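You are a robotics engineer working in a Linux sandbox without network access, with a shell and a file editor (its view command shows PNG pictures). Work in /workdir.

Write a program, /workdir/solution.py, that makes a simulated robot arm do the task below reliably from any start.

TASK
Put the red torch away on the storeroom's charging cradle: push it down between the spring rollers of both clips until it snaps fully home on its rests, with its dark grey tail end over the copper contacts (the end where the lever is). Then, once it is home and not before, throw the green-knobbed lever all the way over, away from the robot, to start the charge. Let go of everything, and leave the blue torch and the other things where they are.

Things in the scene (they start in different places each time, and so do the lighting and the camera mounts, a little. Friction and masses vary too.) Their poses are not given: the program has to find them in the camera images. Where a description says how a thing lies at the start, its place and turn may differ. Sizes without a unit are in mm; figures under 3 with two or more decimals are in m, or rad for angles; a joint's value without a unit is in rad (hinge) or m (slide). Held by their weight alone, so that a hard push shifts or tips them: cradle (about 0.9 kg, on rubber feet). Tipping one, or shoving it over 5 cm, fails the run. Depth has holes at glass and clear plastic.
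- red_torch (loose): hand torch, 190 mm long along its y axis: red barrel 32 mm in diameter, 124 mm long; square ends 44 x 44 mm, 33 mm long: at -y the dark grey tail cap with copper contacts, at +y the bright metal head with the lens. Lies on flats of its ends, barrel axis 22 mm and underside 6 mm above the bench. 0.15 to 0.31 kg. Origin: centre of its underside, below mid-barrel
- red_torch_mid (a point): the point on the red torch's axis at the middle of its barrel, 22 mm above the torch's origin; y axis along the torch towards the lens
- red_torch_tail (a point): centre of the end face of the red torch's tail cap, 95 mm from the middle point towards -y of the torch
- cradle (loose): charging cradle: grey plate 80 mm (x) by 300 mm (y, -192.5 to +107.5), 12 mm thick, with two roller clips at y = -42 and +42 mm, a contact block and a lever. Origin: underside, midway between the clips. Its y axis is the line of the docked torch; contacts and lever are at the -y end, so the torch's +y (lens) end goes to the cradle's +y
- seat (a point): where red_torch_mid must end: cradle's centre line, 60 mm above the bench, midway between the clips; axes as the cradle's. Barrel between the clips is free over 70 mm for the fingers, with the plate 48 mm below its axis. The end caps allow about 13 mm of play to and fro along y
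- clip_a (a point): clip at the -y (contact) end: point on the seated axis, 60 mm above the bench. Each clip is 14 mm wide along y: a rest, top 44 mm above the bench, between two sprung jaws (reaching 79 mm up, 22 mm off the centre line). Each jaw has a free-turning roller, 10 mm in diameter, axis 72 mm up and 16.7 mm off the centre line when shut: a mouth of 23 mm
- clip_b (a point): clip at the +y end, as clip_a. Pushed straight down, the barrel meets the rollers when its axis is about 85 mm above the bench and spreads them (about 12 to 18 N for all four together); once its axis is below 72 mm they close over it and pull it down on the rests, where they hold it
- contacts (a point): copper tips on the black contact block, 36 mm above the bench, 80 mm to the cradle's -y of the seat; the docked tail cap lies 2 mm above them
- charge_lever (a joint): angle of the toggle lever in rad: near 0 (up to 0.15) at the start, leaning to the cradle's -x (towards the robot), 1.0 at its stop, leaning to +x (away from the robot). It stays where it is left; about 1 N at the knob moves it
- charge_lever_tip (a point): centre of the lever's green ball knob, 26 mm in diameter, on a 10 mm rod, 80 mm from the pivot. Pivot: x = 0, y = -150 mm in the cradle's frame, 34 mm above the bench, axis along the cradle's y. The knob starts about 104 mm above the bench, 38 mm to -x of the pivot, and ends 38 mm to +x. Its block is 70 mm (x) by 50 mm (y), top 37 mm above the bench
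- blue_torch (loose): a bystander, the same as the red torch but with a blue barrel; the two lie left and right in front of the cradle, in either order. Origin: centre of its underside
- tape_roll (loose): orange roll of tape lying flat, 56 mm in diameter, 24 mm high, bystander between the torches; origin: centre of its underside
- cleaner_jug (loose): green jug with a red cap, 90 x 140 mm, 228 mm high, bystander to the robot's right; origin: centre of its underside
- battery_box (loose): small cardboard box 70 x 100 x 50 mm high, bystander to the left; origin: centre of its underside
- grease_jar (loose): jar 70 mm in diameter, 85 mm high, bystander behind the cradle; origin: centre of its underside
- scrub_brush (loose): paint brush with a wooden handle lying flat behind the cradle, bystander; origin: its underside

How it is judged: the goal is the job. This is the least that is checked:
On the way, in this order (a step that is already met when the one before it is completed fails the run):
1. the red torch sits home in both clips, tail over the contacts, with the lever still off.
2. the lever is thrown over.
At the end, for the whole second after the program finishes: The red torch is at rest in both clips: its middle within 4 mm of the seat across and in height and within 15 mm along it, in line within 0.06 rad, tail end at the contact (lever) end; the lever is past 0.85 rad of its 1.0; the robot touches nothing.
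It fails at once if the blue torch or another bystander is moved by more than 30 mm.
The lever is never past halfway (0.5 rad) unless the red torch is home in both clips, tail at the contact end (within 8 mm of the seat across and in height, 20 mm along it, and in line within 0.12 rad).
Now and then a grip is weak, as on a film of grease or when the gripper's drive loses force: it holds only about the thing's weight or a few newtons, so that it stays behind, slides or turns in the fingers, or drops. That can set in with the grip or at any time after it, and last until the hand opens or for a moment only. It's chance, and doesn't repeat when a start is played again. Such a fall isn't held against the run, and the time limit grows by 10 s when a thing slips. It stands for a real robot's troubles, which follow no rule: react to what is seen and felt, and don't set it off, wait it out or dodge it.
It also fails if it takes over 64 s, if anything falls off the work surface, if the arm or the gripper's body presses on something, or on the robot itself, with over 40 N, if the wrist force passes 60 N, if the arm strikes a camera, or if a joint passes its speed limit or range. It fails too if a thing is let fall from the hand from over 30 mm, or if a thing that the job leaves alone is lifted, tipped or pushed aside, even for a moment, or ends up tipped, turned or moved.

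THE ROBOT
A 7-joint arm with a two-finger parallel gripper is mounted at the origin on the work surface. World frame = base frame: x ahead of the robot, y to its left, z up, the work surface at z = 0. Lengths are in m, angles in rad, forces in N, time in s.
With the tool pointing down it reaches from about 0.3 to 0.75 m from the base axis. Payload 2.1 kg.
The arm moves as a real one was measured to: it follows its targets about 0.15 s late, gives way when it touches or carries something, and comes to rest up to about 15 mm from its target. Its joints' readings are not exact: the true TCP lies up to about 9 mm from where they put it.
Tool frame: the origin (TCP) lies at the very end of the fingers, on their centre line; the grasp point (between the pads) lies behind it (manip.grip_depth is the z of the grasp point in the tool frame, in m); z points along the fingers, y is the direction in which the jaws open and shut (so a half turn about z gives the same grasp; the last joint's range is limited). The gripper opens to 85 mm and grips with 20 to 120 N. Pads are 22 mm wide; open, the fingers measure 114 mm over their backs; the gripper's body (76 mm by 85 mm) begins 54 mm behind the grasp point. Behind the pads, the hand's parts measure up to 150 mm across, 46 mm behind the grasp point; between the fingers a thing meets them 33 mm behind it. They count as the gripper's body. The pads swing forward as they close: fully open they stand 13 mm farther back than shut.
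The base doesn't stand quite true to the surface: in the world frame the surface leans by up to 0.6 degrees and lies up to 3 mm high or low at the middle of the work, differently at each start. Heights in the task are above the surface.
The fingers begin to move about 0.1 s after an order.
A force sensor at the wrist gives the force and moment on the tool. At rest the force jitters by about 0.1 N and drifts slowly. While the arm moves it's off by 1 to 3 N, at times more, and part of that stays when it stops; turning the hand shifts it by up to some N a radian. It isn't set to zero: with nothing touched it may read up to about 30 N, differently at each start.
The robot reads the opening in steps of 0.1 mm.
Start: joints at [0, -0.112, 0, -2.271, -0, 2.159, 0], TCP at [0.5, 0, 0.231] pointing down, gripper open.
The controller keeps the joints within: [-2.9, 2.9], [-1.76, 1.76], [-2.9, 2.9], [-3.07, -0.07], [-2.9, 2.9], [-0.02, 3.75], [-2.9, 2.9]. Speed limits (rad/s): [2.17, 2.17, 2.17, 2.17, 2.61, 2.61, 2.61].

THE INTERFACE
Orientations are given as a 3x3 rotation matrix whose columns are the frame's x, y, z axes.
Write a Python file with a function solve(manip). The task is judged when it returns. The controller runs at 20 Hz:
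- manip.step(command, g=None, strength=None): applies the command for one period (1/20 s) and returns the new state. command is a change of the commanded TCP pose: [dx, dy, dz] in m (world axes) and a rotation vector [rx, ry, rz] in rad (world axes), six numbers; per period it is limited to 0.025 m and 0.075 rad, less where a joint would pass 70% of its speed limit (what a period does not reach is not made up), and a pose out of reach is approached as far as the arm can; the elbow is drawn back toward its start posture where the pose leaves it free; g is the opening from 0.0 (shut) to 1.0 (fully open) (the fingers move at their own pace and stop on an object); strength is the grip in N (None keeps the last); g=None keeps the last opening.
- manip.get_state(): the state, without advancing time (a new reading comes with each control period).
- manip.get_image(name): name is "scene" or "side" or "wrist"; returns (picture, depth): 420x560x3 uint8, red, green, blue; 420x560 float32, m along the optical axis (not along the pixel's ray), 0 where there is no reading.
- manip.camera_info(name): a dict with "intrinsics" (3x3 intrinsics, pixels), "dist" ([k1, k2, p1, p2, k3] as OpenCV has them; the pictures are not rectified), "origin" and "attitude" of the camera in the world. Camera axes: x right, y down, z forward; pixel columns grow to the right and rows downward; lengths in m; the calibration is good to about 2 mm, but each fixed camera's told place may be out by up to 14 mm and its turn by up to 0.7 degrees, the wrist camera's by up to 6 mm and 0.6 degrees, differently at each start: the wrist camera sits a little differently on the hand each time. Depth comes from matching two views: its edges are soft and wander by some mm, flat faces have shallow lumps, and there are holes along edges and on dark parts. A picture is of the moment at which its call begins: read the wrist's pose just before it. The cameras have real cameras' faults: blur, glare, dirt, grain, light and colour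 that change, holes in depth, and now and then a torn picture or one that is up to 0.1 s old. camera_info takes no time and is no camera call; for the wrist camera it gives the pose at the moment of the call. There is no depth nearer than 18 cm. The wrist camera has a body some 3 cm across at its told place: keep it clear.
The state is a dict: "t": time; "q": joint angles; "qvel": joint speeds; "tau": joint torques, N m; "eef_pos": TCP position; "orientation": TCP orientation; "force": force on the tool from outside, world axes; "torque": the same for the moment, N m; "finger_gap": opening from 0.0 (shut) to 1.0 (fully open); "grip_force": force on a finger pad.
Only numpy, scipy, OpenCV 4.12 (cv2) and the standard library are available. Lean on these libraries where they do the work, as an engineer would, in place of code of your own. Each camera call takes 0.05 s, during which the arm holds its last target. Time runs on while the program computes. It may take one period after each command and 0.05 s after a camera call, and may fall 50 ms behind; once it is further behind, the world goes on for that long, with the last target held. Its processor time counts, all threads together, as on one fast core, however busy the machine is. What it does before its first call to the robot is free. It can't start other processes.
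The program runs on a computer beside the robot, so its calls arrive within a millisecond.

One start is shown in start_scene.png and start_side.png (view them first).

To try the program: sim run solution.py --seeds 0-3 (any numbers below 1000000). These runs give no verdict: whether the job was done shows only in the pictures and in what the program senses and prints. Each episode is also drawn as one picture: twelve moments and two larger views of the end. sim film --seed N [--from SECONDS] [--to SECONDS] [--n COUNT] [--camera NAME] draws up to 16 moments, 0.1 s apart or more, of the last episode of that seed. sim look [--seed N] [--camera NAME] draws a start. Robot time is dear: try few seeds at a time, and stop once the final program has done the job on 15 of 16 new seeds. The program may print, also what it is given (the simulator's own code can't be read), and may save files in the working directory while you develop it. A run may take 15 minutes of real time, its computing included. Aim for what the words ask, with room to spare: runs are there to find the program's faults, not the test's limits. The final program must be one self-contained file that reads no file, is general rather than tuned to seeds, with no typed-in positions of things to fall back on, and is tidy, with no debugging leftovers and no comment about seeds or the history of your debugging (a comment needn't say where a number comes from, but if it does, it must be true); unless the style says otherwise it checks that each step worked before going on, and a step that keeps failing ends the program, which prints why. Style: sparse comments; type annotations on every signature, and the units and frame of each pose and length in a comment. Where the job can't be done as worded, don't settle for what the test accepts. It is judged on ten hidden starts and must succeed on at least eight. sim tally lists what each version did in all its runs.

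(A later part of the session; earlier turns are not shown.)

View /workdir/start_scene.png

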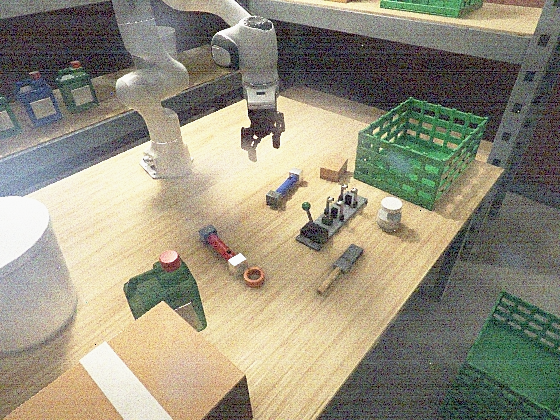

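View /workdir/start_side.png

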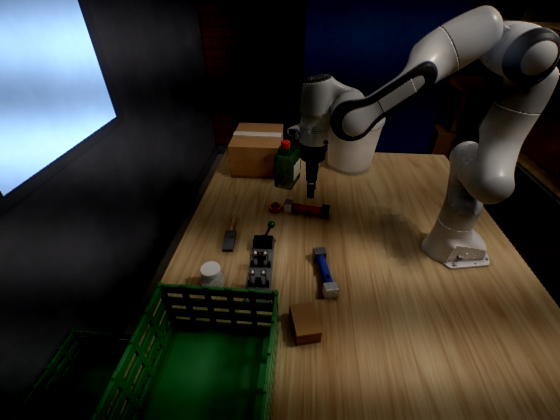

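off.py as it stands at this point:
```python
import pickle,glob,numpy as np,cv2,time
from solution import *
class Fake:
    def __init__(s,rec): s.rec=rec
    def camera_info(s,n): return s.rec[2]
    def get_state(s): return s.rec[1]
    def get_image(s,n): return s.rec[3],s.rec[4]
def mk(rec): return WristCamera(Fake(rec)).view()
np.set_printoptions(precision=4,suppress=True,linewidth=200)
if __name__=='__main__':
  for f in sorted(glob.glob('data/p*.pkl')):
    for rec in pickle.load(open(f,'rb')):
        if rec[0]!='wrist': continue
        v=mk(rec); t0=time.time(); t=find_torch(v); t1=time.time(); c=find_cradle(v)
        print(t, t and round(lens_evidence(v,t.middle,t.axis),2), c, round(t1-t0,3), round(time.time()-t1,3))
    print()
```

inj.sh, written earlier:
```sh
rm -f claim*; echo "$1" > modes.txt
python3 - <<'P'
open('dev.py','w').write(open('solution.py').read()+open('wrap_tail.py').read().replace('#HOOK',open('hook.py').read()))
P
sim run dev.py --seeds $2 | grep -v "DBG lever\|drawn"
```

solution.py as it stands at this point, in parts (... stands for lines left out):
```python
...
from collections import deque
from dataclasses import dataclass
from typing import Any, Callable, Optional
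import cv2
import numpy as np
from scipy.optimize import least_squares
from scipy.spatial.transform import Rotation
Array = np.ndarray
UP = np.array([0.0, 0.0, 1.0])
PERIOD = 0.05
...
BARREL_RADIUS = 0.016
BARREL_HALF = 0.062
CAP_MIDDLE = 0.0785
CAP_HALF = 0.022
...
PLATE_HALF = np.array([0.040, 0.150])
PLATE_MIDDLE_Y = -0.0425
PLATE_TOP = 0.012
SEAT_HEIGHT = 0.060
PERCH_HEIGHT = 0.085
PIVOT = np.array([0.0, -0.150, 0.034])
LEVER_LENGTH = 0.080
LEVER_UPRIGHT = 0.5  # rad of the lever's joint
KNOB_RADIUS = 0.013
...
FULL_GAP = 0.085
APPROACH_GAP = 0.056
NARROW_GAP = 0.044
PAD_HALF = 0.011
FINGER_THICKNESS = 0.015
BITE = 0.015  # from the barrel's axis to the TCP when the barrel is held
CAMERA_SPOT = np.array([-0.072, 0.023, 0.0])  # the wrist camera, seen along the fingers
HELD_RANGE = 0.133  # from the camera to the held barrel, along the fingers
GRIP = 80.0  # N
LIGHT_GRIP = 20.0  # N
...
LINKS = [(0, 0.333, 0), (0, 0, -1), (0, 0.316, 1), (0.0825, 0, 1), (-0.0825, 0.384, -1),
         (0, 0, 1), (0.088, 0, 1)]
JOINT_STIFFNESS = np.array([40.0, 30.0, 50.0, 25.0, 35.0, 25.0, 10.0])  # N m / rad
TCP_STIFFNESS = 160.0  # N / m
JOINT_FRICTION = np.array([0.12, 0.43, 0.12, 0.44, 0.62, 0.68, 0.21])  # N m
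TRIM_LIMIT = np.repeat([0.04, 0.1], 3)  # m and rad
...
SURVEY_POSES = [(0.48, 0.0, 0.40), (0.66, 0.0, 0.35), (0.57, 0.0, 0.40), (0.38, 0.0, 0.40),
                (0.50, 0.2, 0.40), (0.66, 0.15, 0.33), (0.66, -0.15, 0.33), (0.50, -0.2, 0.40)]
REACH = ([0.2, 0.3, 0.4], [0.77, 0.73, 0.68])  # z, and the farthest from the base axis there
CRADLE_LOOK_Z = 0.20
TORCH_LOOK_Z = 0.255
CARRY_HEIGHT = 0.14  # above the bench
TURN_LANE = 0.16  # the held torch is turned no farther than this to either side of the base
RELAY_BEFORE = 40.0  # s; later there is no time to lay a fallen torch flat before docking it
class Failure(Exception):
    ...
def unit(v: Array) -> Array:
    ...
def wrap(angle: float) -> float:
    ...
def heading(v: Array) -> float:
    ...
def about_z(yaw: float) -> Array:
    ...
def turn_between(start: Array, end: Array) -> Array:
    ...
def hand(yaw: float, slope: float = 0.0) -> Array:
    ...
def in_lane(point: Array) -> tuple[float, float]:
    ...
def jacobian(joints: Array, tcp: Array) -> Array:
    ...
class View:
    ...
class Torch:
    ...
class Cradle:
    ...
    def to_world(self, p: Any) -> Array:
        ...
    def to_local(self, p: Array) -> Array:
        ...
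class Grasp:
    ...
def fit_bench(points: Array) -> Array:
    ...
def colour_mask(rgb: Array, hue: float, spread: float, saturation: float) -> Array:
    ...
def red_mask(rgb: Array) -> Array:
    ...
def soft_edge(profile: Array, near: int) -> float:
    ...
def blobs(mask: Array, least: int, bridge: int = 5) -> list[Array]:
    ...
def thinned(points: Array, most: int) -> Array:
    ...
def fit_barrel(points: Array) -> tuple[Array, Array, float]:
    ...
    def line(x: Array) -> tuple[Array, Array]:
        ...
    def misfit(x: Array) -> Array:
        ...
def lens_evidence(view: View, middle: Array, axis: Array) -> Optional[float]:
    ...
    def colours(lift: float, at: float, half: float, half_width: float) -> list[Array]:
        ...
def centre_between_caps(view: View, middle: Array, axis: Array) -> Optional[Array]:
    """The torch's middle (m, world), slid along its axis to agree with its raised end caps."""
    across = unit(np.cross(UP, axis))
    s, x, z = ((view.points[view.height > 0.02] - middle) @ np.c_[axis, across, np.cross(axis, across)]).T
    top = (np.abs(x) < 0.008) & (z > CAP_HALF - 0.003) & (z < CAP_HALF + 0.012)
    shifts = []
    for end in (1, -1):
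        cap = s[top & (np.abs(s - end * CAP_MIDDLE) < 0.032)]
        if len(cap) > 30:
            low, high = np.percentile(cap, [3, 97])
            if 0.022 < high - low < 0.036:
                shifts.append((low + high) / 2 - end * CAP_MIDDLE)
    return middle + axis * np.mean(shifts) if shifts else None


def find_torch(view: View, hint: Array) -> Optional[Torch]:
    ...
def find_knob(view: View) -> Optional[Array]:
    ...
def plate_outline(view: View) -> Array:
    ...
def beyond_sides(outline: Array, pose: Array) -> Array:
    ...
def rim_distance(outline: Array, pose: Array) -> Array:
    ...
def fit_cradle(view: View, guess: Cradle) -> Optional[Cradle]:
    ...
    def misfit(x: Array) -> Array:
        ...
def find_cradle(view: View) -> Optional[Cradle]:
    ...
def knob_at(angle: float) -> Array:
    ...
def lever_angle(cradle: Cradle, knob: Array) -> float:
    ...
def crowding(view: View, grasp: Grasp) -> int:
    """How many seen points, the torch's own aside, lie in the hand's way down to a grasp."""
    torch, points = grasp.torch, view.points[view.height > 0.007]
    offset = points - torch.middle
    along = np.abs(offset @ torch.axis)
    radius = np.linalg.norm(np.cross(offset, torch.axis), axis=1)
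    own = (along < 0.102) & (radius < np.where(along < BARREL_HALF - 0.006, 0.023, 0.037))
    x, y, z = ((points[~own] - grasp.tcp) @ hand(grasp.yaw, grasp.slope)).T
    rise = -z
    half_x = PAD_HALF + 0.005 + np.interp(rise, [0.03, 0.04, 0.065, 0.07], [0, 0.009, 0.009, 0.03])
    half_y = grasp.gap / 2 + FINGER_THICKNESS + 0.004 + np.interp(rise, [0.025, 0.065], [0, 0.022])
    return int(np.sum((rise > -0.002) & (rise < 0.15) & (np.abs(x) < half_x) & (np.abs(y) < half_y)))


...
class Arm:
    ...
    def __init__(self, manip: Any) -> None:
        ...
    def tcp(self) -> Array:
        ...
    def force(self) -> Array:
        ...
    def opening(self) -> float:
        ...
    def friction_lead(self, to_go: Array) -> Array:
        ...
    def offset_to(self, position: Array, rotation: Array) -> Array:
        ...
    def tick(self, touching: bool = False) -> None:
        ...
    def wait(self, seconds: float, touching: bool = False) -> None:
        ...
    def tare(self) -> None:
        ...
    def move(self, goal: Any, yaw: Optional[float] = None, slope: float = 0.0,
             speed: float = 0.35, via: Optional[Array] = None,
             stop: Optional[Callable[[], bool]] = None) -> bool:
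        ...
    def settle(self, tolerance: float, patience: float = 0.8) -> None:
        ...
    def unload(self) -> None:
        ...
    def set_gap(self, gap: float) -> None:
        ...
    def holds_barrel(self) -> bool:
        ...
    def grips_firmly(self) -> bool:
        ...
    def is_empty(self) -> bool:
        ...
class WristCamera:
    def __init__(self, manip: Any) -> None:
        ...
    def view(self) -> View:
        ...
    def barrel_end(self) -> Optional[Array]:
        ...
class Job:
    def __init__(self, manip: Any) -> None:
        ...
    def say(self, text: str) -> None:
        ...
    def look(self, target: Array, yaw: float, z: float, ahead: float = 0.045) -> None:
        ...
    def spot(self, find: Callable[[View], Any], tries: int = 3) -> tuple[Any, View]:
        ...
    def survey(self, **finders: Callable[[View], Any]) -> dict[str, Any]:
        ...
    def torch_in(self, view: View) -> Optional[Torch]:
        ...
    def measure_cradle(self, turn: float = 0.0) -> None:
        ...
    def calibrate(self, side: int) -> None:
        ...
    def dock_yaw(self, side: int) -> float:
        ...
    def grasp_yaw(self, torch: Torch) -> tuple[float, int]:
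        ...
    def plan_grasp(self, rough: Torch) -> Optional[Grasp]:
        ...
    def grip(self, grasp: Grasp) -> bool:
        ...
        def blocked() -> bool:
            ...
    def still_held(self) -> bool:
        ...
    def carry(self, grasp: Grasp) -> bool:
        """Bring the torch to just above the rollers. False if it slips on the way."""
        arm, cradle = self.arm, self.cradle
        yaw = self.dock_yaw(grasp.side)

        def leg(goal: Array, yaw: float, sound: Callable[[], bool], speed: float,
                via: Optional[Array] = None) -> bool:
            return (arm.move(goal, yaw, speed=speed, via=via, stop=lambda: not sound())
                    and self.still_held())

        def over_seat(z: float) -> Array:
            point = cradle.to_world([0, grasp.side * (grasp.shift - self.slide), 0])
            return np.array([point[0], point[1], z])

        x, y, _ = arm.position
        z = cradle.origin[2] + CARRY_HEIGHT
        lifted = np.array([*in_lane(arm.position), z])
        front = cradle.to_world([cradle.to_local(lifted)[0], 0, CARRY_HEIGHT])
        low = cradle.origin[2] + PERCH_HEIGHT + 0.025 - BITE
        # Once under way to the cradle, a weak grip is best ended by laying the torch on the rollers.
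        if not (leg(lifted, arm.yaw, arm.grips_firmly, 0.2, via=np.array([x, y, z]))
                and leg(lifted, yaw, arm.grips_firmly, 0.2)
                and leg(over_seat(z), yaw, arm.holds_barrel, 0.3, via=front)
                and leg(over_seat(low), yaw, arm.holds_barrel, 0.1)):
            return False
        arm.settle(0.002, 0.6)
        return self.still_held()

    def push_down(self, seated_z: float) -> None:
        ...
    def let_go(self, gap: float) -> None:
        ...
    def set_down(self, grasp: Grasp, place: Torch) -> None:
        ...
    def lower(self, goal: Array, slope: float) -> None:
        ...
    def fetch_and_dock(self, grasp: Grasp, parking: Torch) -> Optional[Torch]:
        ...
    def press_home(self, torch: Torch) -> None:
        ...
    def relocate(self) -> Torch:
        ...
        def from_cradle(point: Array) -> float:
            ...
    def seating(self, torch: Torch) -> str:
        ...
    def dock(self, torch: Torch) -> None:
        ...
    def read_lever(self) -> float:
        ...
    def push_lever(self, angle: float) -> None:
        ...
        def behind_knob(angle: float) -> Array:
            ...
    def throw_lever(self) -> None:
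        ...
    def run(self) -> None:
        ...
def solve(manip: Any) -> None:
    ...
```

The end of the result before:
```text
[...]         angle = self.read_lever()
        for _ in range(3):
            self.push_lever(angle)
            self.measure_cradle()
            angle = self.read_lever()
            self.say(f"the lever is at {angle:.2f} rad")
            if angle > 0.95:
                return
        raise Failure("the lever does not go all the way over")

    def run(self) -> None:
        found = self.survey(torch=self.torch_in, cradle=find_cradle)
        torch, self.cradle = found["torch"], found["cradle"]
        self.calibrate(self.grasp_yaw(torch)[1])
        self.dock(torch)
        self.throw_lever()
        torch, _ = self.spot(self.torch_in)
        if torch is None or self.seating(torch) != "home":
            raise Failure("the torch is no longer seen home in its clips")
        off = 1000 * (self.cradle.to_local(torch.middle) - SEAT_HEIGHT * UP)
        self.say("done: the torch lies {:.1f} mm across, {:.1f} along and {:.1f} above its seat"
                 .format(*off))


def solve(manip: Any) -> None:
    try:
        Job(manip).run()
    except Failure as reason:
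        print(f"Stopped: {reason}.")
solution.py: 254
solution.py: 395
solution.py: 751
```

```bash
cd /workdir; python3 - <<'E'
s=open('solution.py').read()
def rep(a,b):
    global s
    assert a in s,a
    s=s.replace(a,b)
rep('''    s, x, z = ((view.points[view.height > 0.02] - middle) @ np.c_[axis, across, np.cross(axis, across)]).T
''','''    frame = np.c_[axis, across, np.cross(axis, across)]
    s, x, z = ((view.points[view.height > 0.02] - middle) @ frame).T
''')
rep('''    return int(np.sum((rise > -0.002) & (rise < 0.15) & (np.abs(x) < half_x) & (np.abs(y) < half_y)))
''','''    inside = (np.abs(x) < half_x) & (np.abs(y) < half_y)
    return int(np.sum(inside & (rise > -0.002) & (rise < 0.15)))
''')
rep("# Once under way to the cradle, a weak grip is best ended by laying the torch on the rollers.","# A fading grip stops the lift and the turn; after that the rollers are the nearest rest.")
open('solution.py','w').write(s)
E
awk 'length>100' solution.py; mv data/r*.pkl old/; bash inj.sh "near near turn stay" 14-17
```

```text
seed 14: ran (46.07 s, 0.22 s of it while the program computed)
  peaks (forces smoothed over 0.04 s; joint_speed as a share of its limit): {'wrist_N': 15.9, 'joint_speed': 0.5}
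  printed:
    MODE stay
      6.1 s  cradle found; wrist camera out by [-3.5  1.5] mm
    FAULT at 11.7833
     11.9 s  the grip gave way at the lift
     19.1 s  the grip gave way at the lift
     36.8 s  the torch is home
     44.6 s  the lever is at 1.00 rad
     44.6 s  done: the torch lies 0.1 mm across, -3.8 along and 0.4 above its seat
    data/r1799221339917.pkl
seed 15: ran (43.42 s, 0.27 s of it while the program computed)
  peaks (forces smoothed over 0.04 s; joint_speed as a share of its limit): {'wrist_N': 14.43, 'joint_speed': 0.53}
  printed:
    MODE near
      5.6 s  cradle found; wrist camera out by [-0.1 -5.7] mm
    FAULT at 14.8
     15.3 s  the torch is slipping in the fingers: setting it down
     15.6 s  the torch dropped out of the fingers
     34.4 s  the torch is home
     41.9 s  the lever is at 0.99 rad
     41.9 s  done: the torch lies -0.3 mm across, 0.8 along and -0.0 above its seat
    data/r1799221328238.pkl
seed 16: ran (41.45 s, 0.4 s of it while the program computed)
  peaks (forces smoothed over 0.04 s; joint_speed as a share of its limit): {'wrist_N': 20.86, 'joint_speed': 0.71}
  printed:
    MODE turn
      5.4 s  cradle found; wrist camera out by [-4.5 -1.1] mm
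    FAULT at 13.1917
     13.3 s  the torch is slipping in the fingers: setting it down
     14.0 s  the torch dropped out of the fingers
     32.4 s  the torch is home
     39.9 s  the lever is at 0.99 rad
     39.9 s  done: the torch lies -0.5 mm across, -3.4 along and -0.2 above its seat
    data/r1799221332741.pkl
seed 17: ran (67.47 s, 0.47 s of it while the program computed)
  peaks (forces smoothed over 0.04 s; joint_speed as a share of its limit): {'wrist_N': 15.21, 'joint_speed': 0.62}
  printed:
    MODE near
      5.5 s  cradle found; wrist camera out by [ 3.4 -1. ] mm
     13.1 s  the grip gave way at the lift
    FAULT at 25.1167
     25.6 s  the torch is slipping in the fingers: setting it down
     25.9 s  the torch dropped out of the fingers
     35.2 s  the torch lies askew on something: laying it flat first
     58.5 s  the torch is home
    data/r1799221374791.pkl
     66.0 s  the lever is at 1.00 rad
     66.0 s  done: the torch lies -0.2 mm across, 1.4 along and 0.2 above its seat
    data/r1799221381575.pkl
4 run
```

```bash
cd /workdir; md5sum solution.py; sim run solution.py --seeds 100-107
```

```text
6b03c53f0f9c685daa403647f954c5ce  solution.py
seed 100: ran (40.28 s, 0.42 s of it while the program computed)
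  peaks (forces smoothed over 0.04 s; joint_speed as a share of its limit): {'wrist_N': 12.98, 'joint_speed': 0.51}
  printed:
      8.0 s  cradle found; wrist camera out by [-3.7 -0.3] mm
     31.0 s  the torch is home
     38.8 s  the lever is at 1.00 rad
     38.8 s  done: the torch lies -0.1 mm across, -6.8 along and 0.4 above its seat
seed 101: ran (32.28 s, 0.53 s of it while the program computed)
  peaks (forces smoothed over 0.04 s; joint_speed as a share of its limit): {'wrist_N': 14.77, 'joint_speed': 0.51}
  printed:
      6.1 s  cradle found; wrist camera out by [-3.4  0.6] mm
     23.3 s  the torch is home
     30.8 s  the lever is at 0.99 rad
     30.8 s  done: the torch lies 0.0 mm across, -0.3 along and 0.1 above its seat
seed 102: ran (36.92 s, 0.62 s of it while the program computed)
  peaks (forces smoothed over 0.04 s; joint_speed as a share of its limit): {'wrist_N': 14.76, 'joint_speed': 0.51}
  printed:
      5.9 s  cradle found; wrist camera out by [ 1.1 -0.6] mm
     27.2 s  the torch is home
    Stopped: the lever's knob cannot be seen.
seed 103: ran (37.32 s, 0.57 s of it while the program computed)
  peaks (forces smoothed over 0.04 s; joint_speed as a share of its limit): {'wrist_N': 14.11, 'joint_speed': 0.51}
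  printed:
      7.2 s  cradle found; wrist camera out by [-3.5  2.7] mm
     28.0 s  the torch is home
     35.9 s  the lever is at 0.99 rad
     35.9 s  done: the torch lies -0.4 mm across, -4.0 along and 0.4 above its seat
seed 104: ran (31.35 s)
  peaks (forces smoothed over 0.04 s; joint_speed as a share of its limit): {'wrist_N': 13.95, 'joint_speed': 0.62}
  printed:
      5.3 s  cradle found; wrist camera out by [-3.8 -1.7] mm
     22.4 s  the torch is home
     29.9 s  the lever is at 0.99 rad
     29.9 s  done: the torch lies -0.4 mm across, -5.5 along and 0.2 above its seat
seed 105: ran (32.21 s, 0.11 s of it while the program computed)
  peaks (forces smoothed over 0.04 s; joint_speed as a share of its limit): {'wrist_N': 13.93, 'joint_speed': 0.59}
  printed:
      5.3 s  cradle found; wrist camera out by [0.4 5.1] mm
     23.4 s  the torch is home
     30.8 s  the lever is at 0.99 rad
     30.8 s  done: the torch lies -0.5 mm across, -4.7 along and 0.1 above its seat
seed 106: ran (34.62 s, 0.12 s of it while the program computed)
  peaks (forces smoothed over 0.04 s; joint_speed as a share of its limit): {'wrist_N': 12.61, 'joint_speed': 0.59}
  printed:
      5.5 s  cradle found; wrist camera out by [0.3 0.7] mm
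     25.1 s  the torch is home
     33.2 s  the lever is at 1.00 rad
     33.2 s  done: the torch lies -0.2 mm across, -4.2 along and 0.3 above its seat
seed 107: ran (39.89 s, 0.19 s of it while the program computed)
  peaks (forces smoothed over 0.04 s; joint_speed as a share of its limit): {'wrist_N': 14.51, 'joint_speed': 0.49}
  printed:
      5.7 s  cradle found; wrist camera out by [0.4 1.8] mm
     11.7 s  the grip gave way at the lift
     30.6 s  the torch is home
     38.4 s  the lever is at 0.99 rad
     38.4 s  done: the torch lies -0.1 mm across, -4.6 along and -0.1 above its seat
seed 100 drawn, picture: /workdir/pics/film_43_100.png
seed 101 drawn, picture: /workdir/pics/film_43_101.png
seed 102 drawn, picture: /workdir/pics/film_43_102.png
seed 103 drawn, picture: /workdir/pics/film_43_103.png
seed 104 drawn, picture: /workdir/pics/film_43_104.png
seed 105 drawn, picture: /workdir/pics/film_43_105.png
seed 106 drawn, picture: /workdir/pics/film_43_106.png
seed 107 drawn, picture: /workdir/pics/film_43_107.png
8 run
```

View /workdir/pics/film_43_102.png

```bash
cd /workdir; mv data/r*.pkl old/; cat solution.py wrap_tail.py > dev.py; sim run dev.py --seeds 102 | tail -8; cat > v5.py <<'E'
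from off import *
log,ims=pickle.load(open(sorted(glob.glob('data/r*.pkl'))[-1],'rb')); rec=ims[-1]; v=mk(rec)
c=cv2.applyColorMap(np.clip(np.nan_to_num(v.height)/.14*255,0,255).astype(np.uint8),cv2.COLORMAP_TURBO); c[rec[4]==0]=0
g=colour_mask(v.rgb,115,45,.3); print(g.sum(),(g&(v.height>.085)).sum(),rec[1]['eef_pos'],v.bench_z)
cv2.imwrite('pics/a.png',np.hstack([rec[3][...,::-1],c,np.dstack([g*np.uint8(255)]*3)]))
E
python3 v5.py
```

View /workdir/pics/a.png

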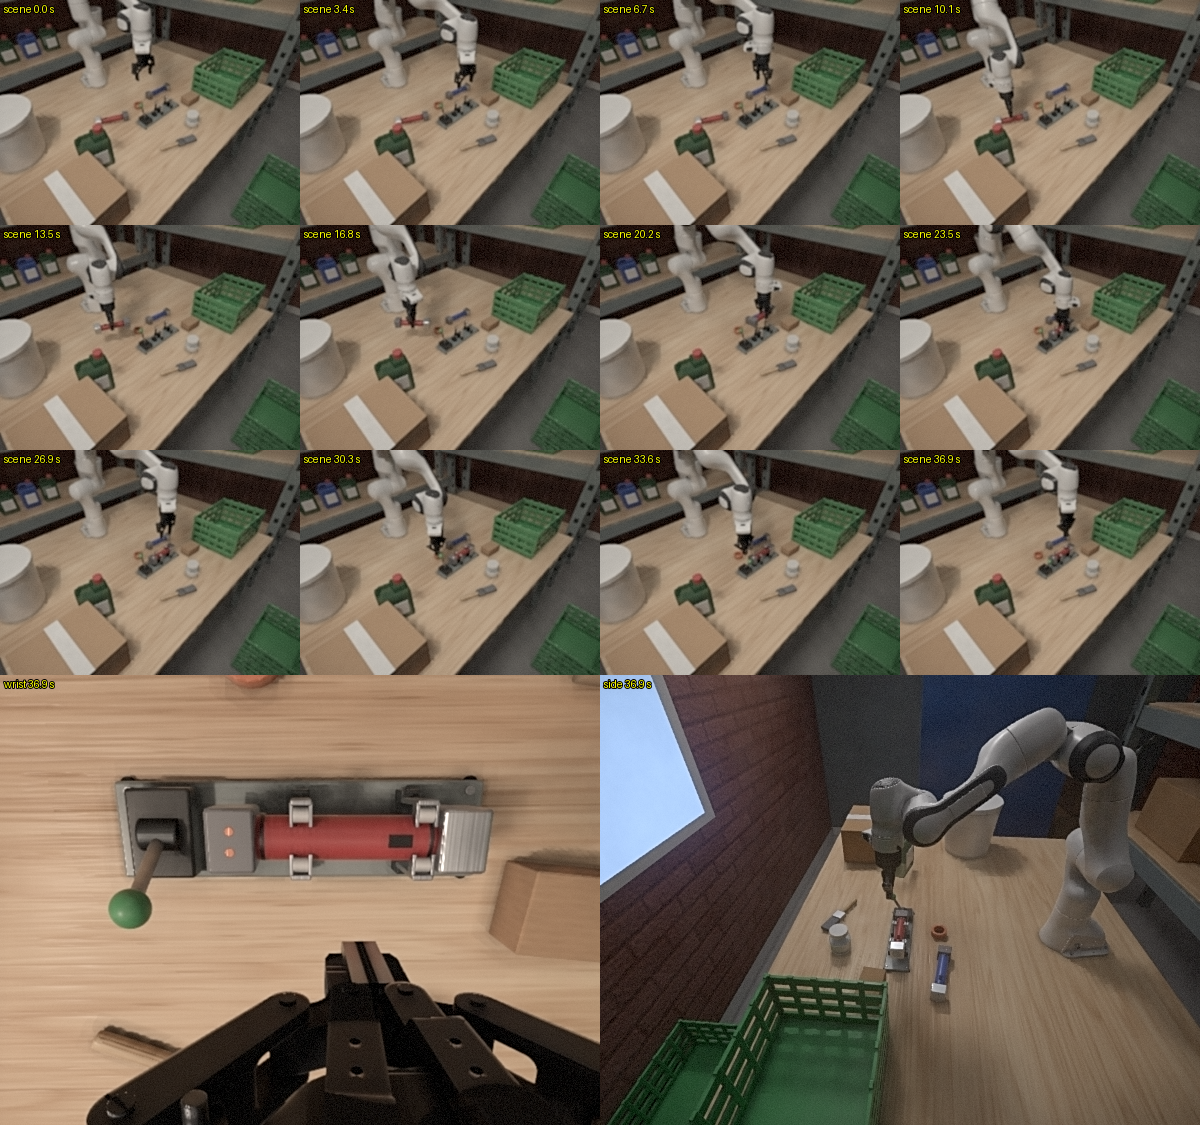

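```text
        angle = self.read_lever()
      File "/workdir/dev.py", line 920, in read_lever
        raise Failure("the lever's knob cannot be seen")
    program.Failure: the lever's knob cannot be seen
    
    data/r1799221690167.pkl
seed 102 drawn, picture: /workdir/pics/film_44_102.png
1 run
0 0 [0.6031 0.0615 0.1999] -0.0028344978679633436
```

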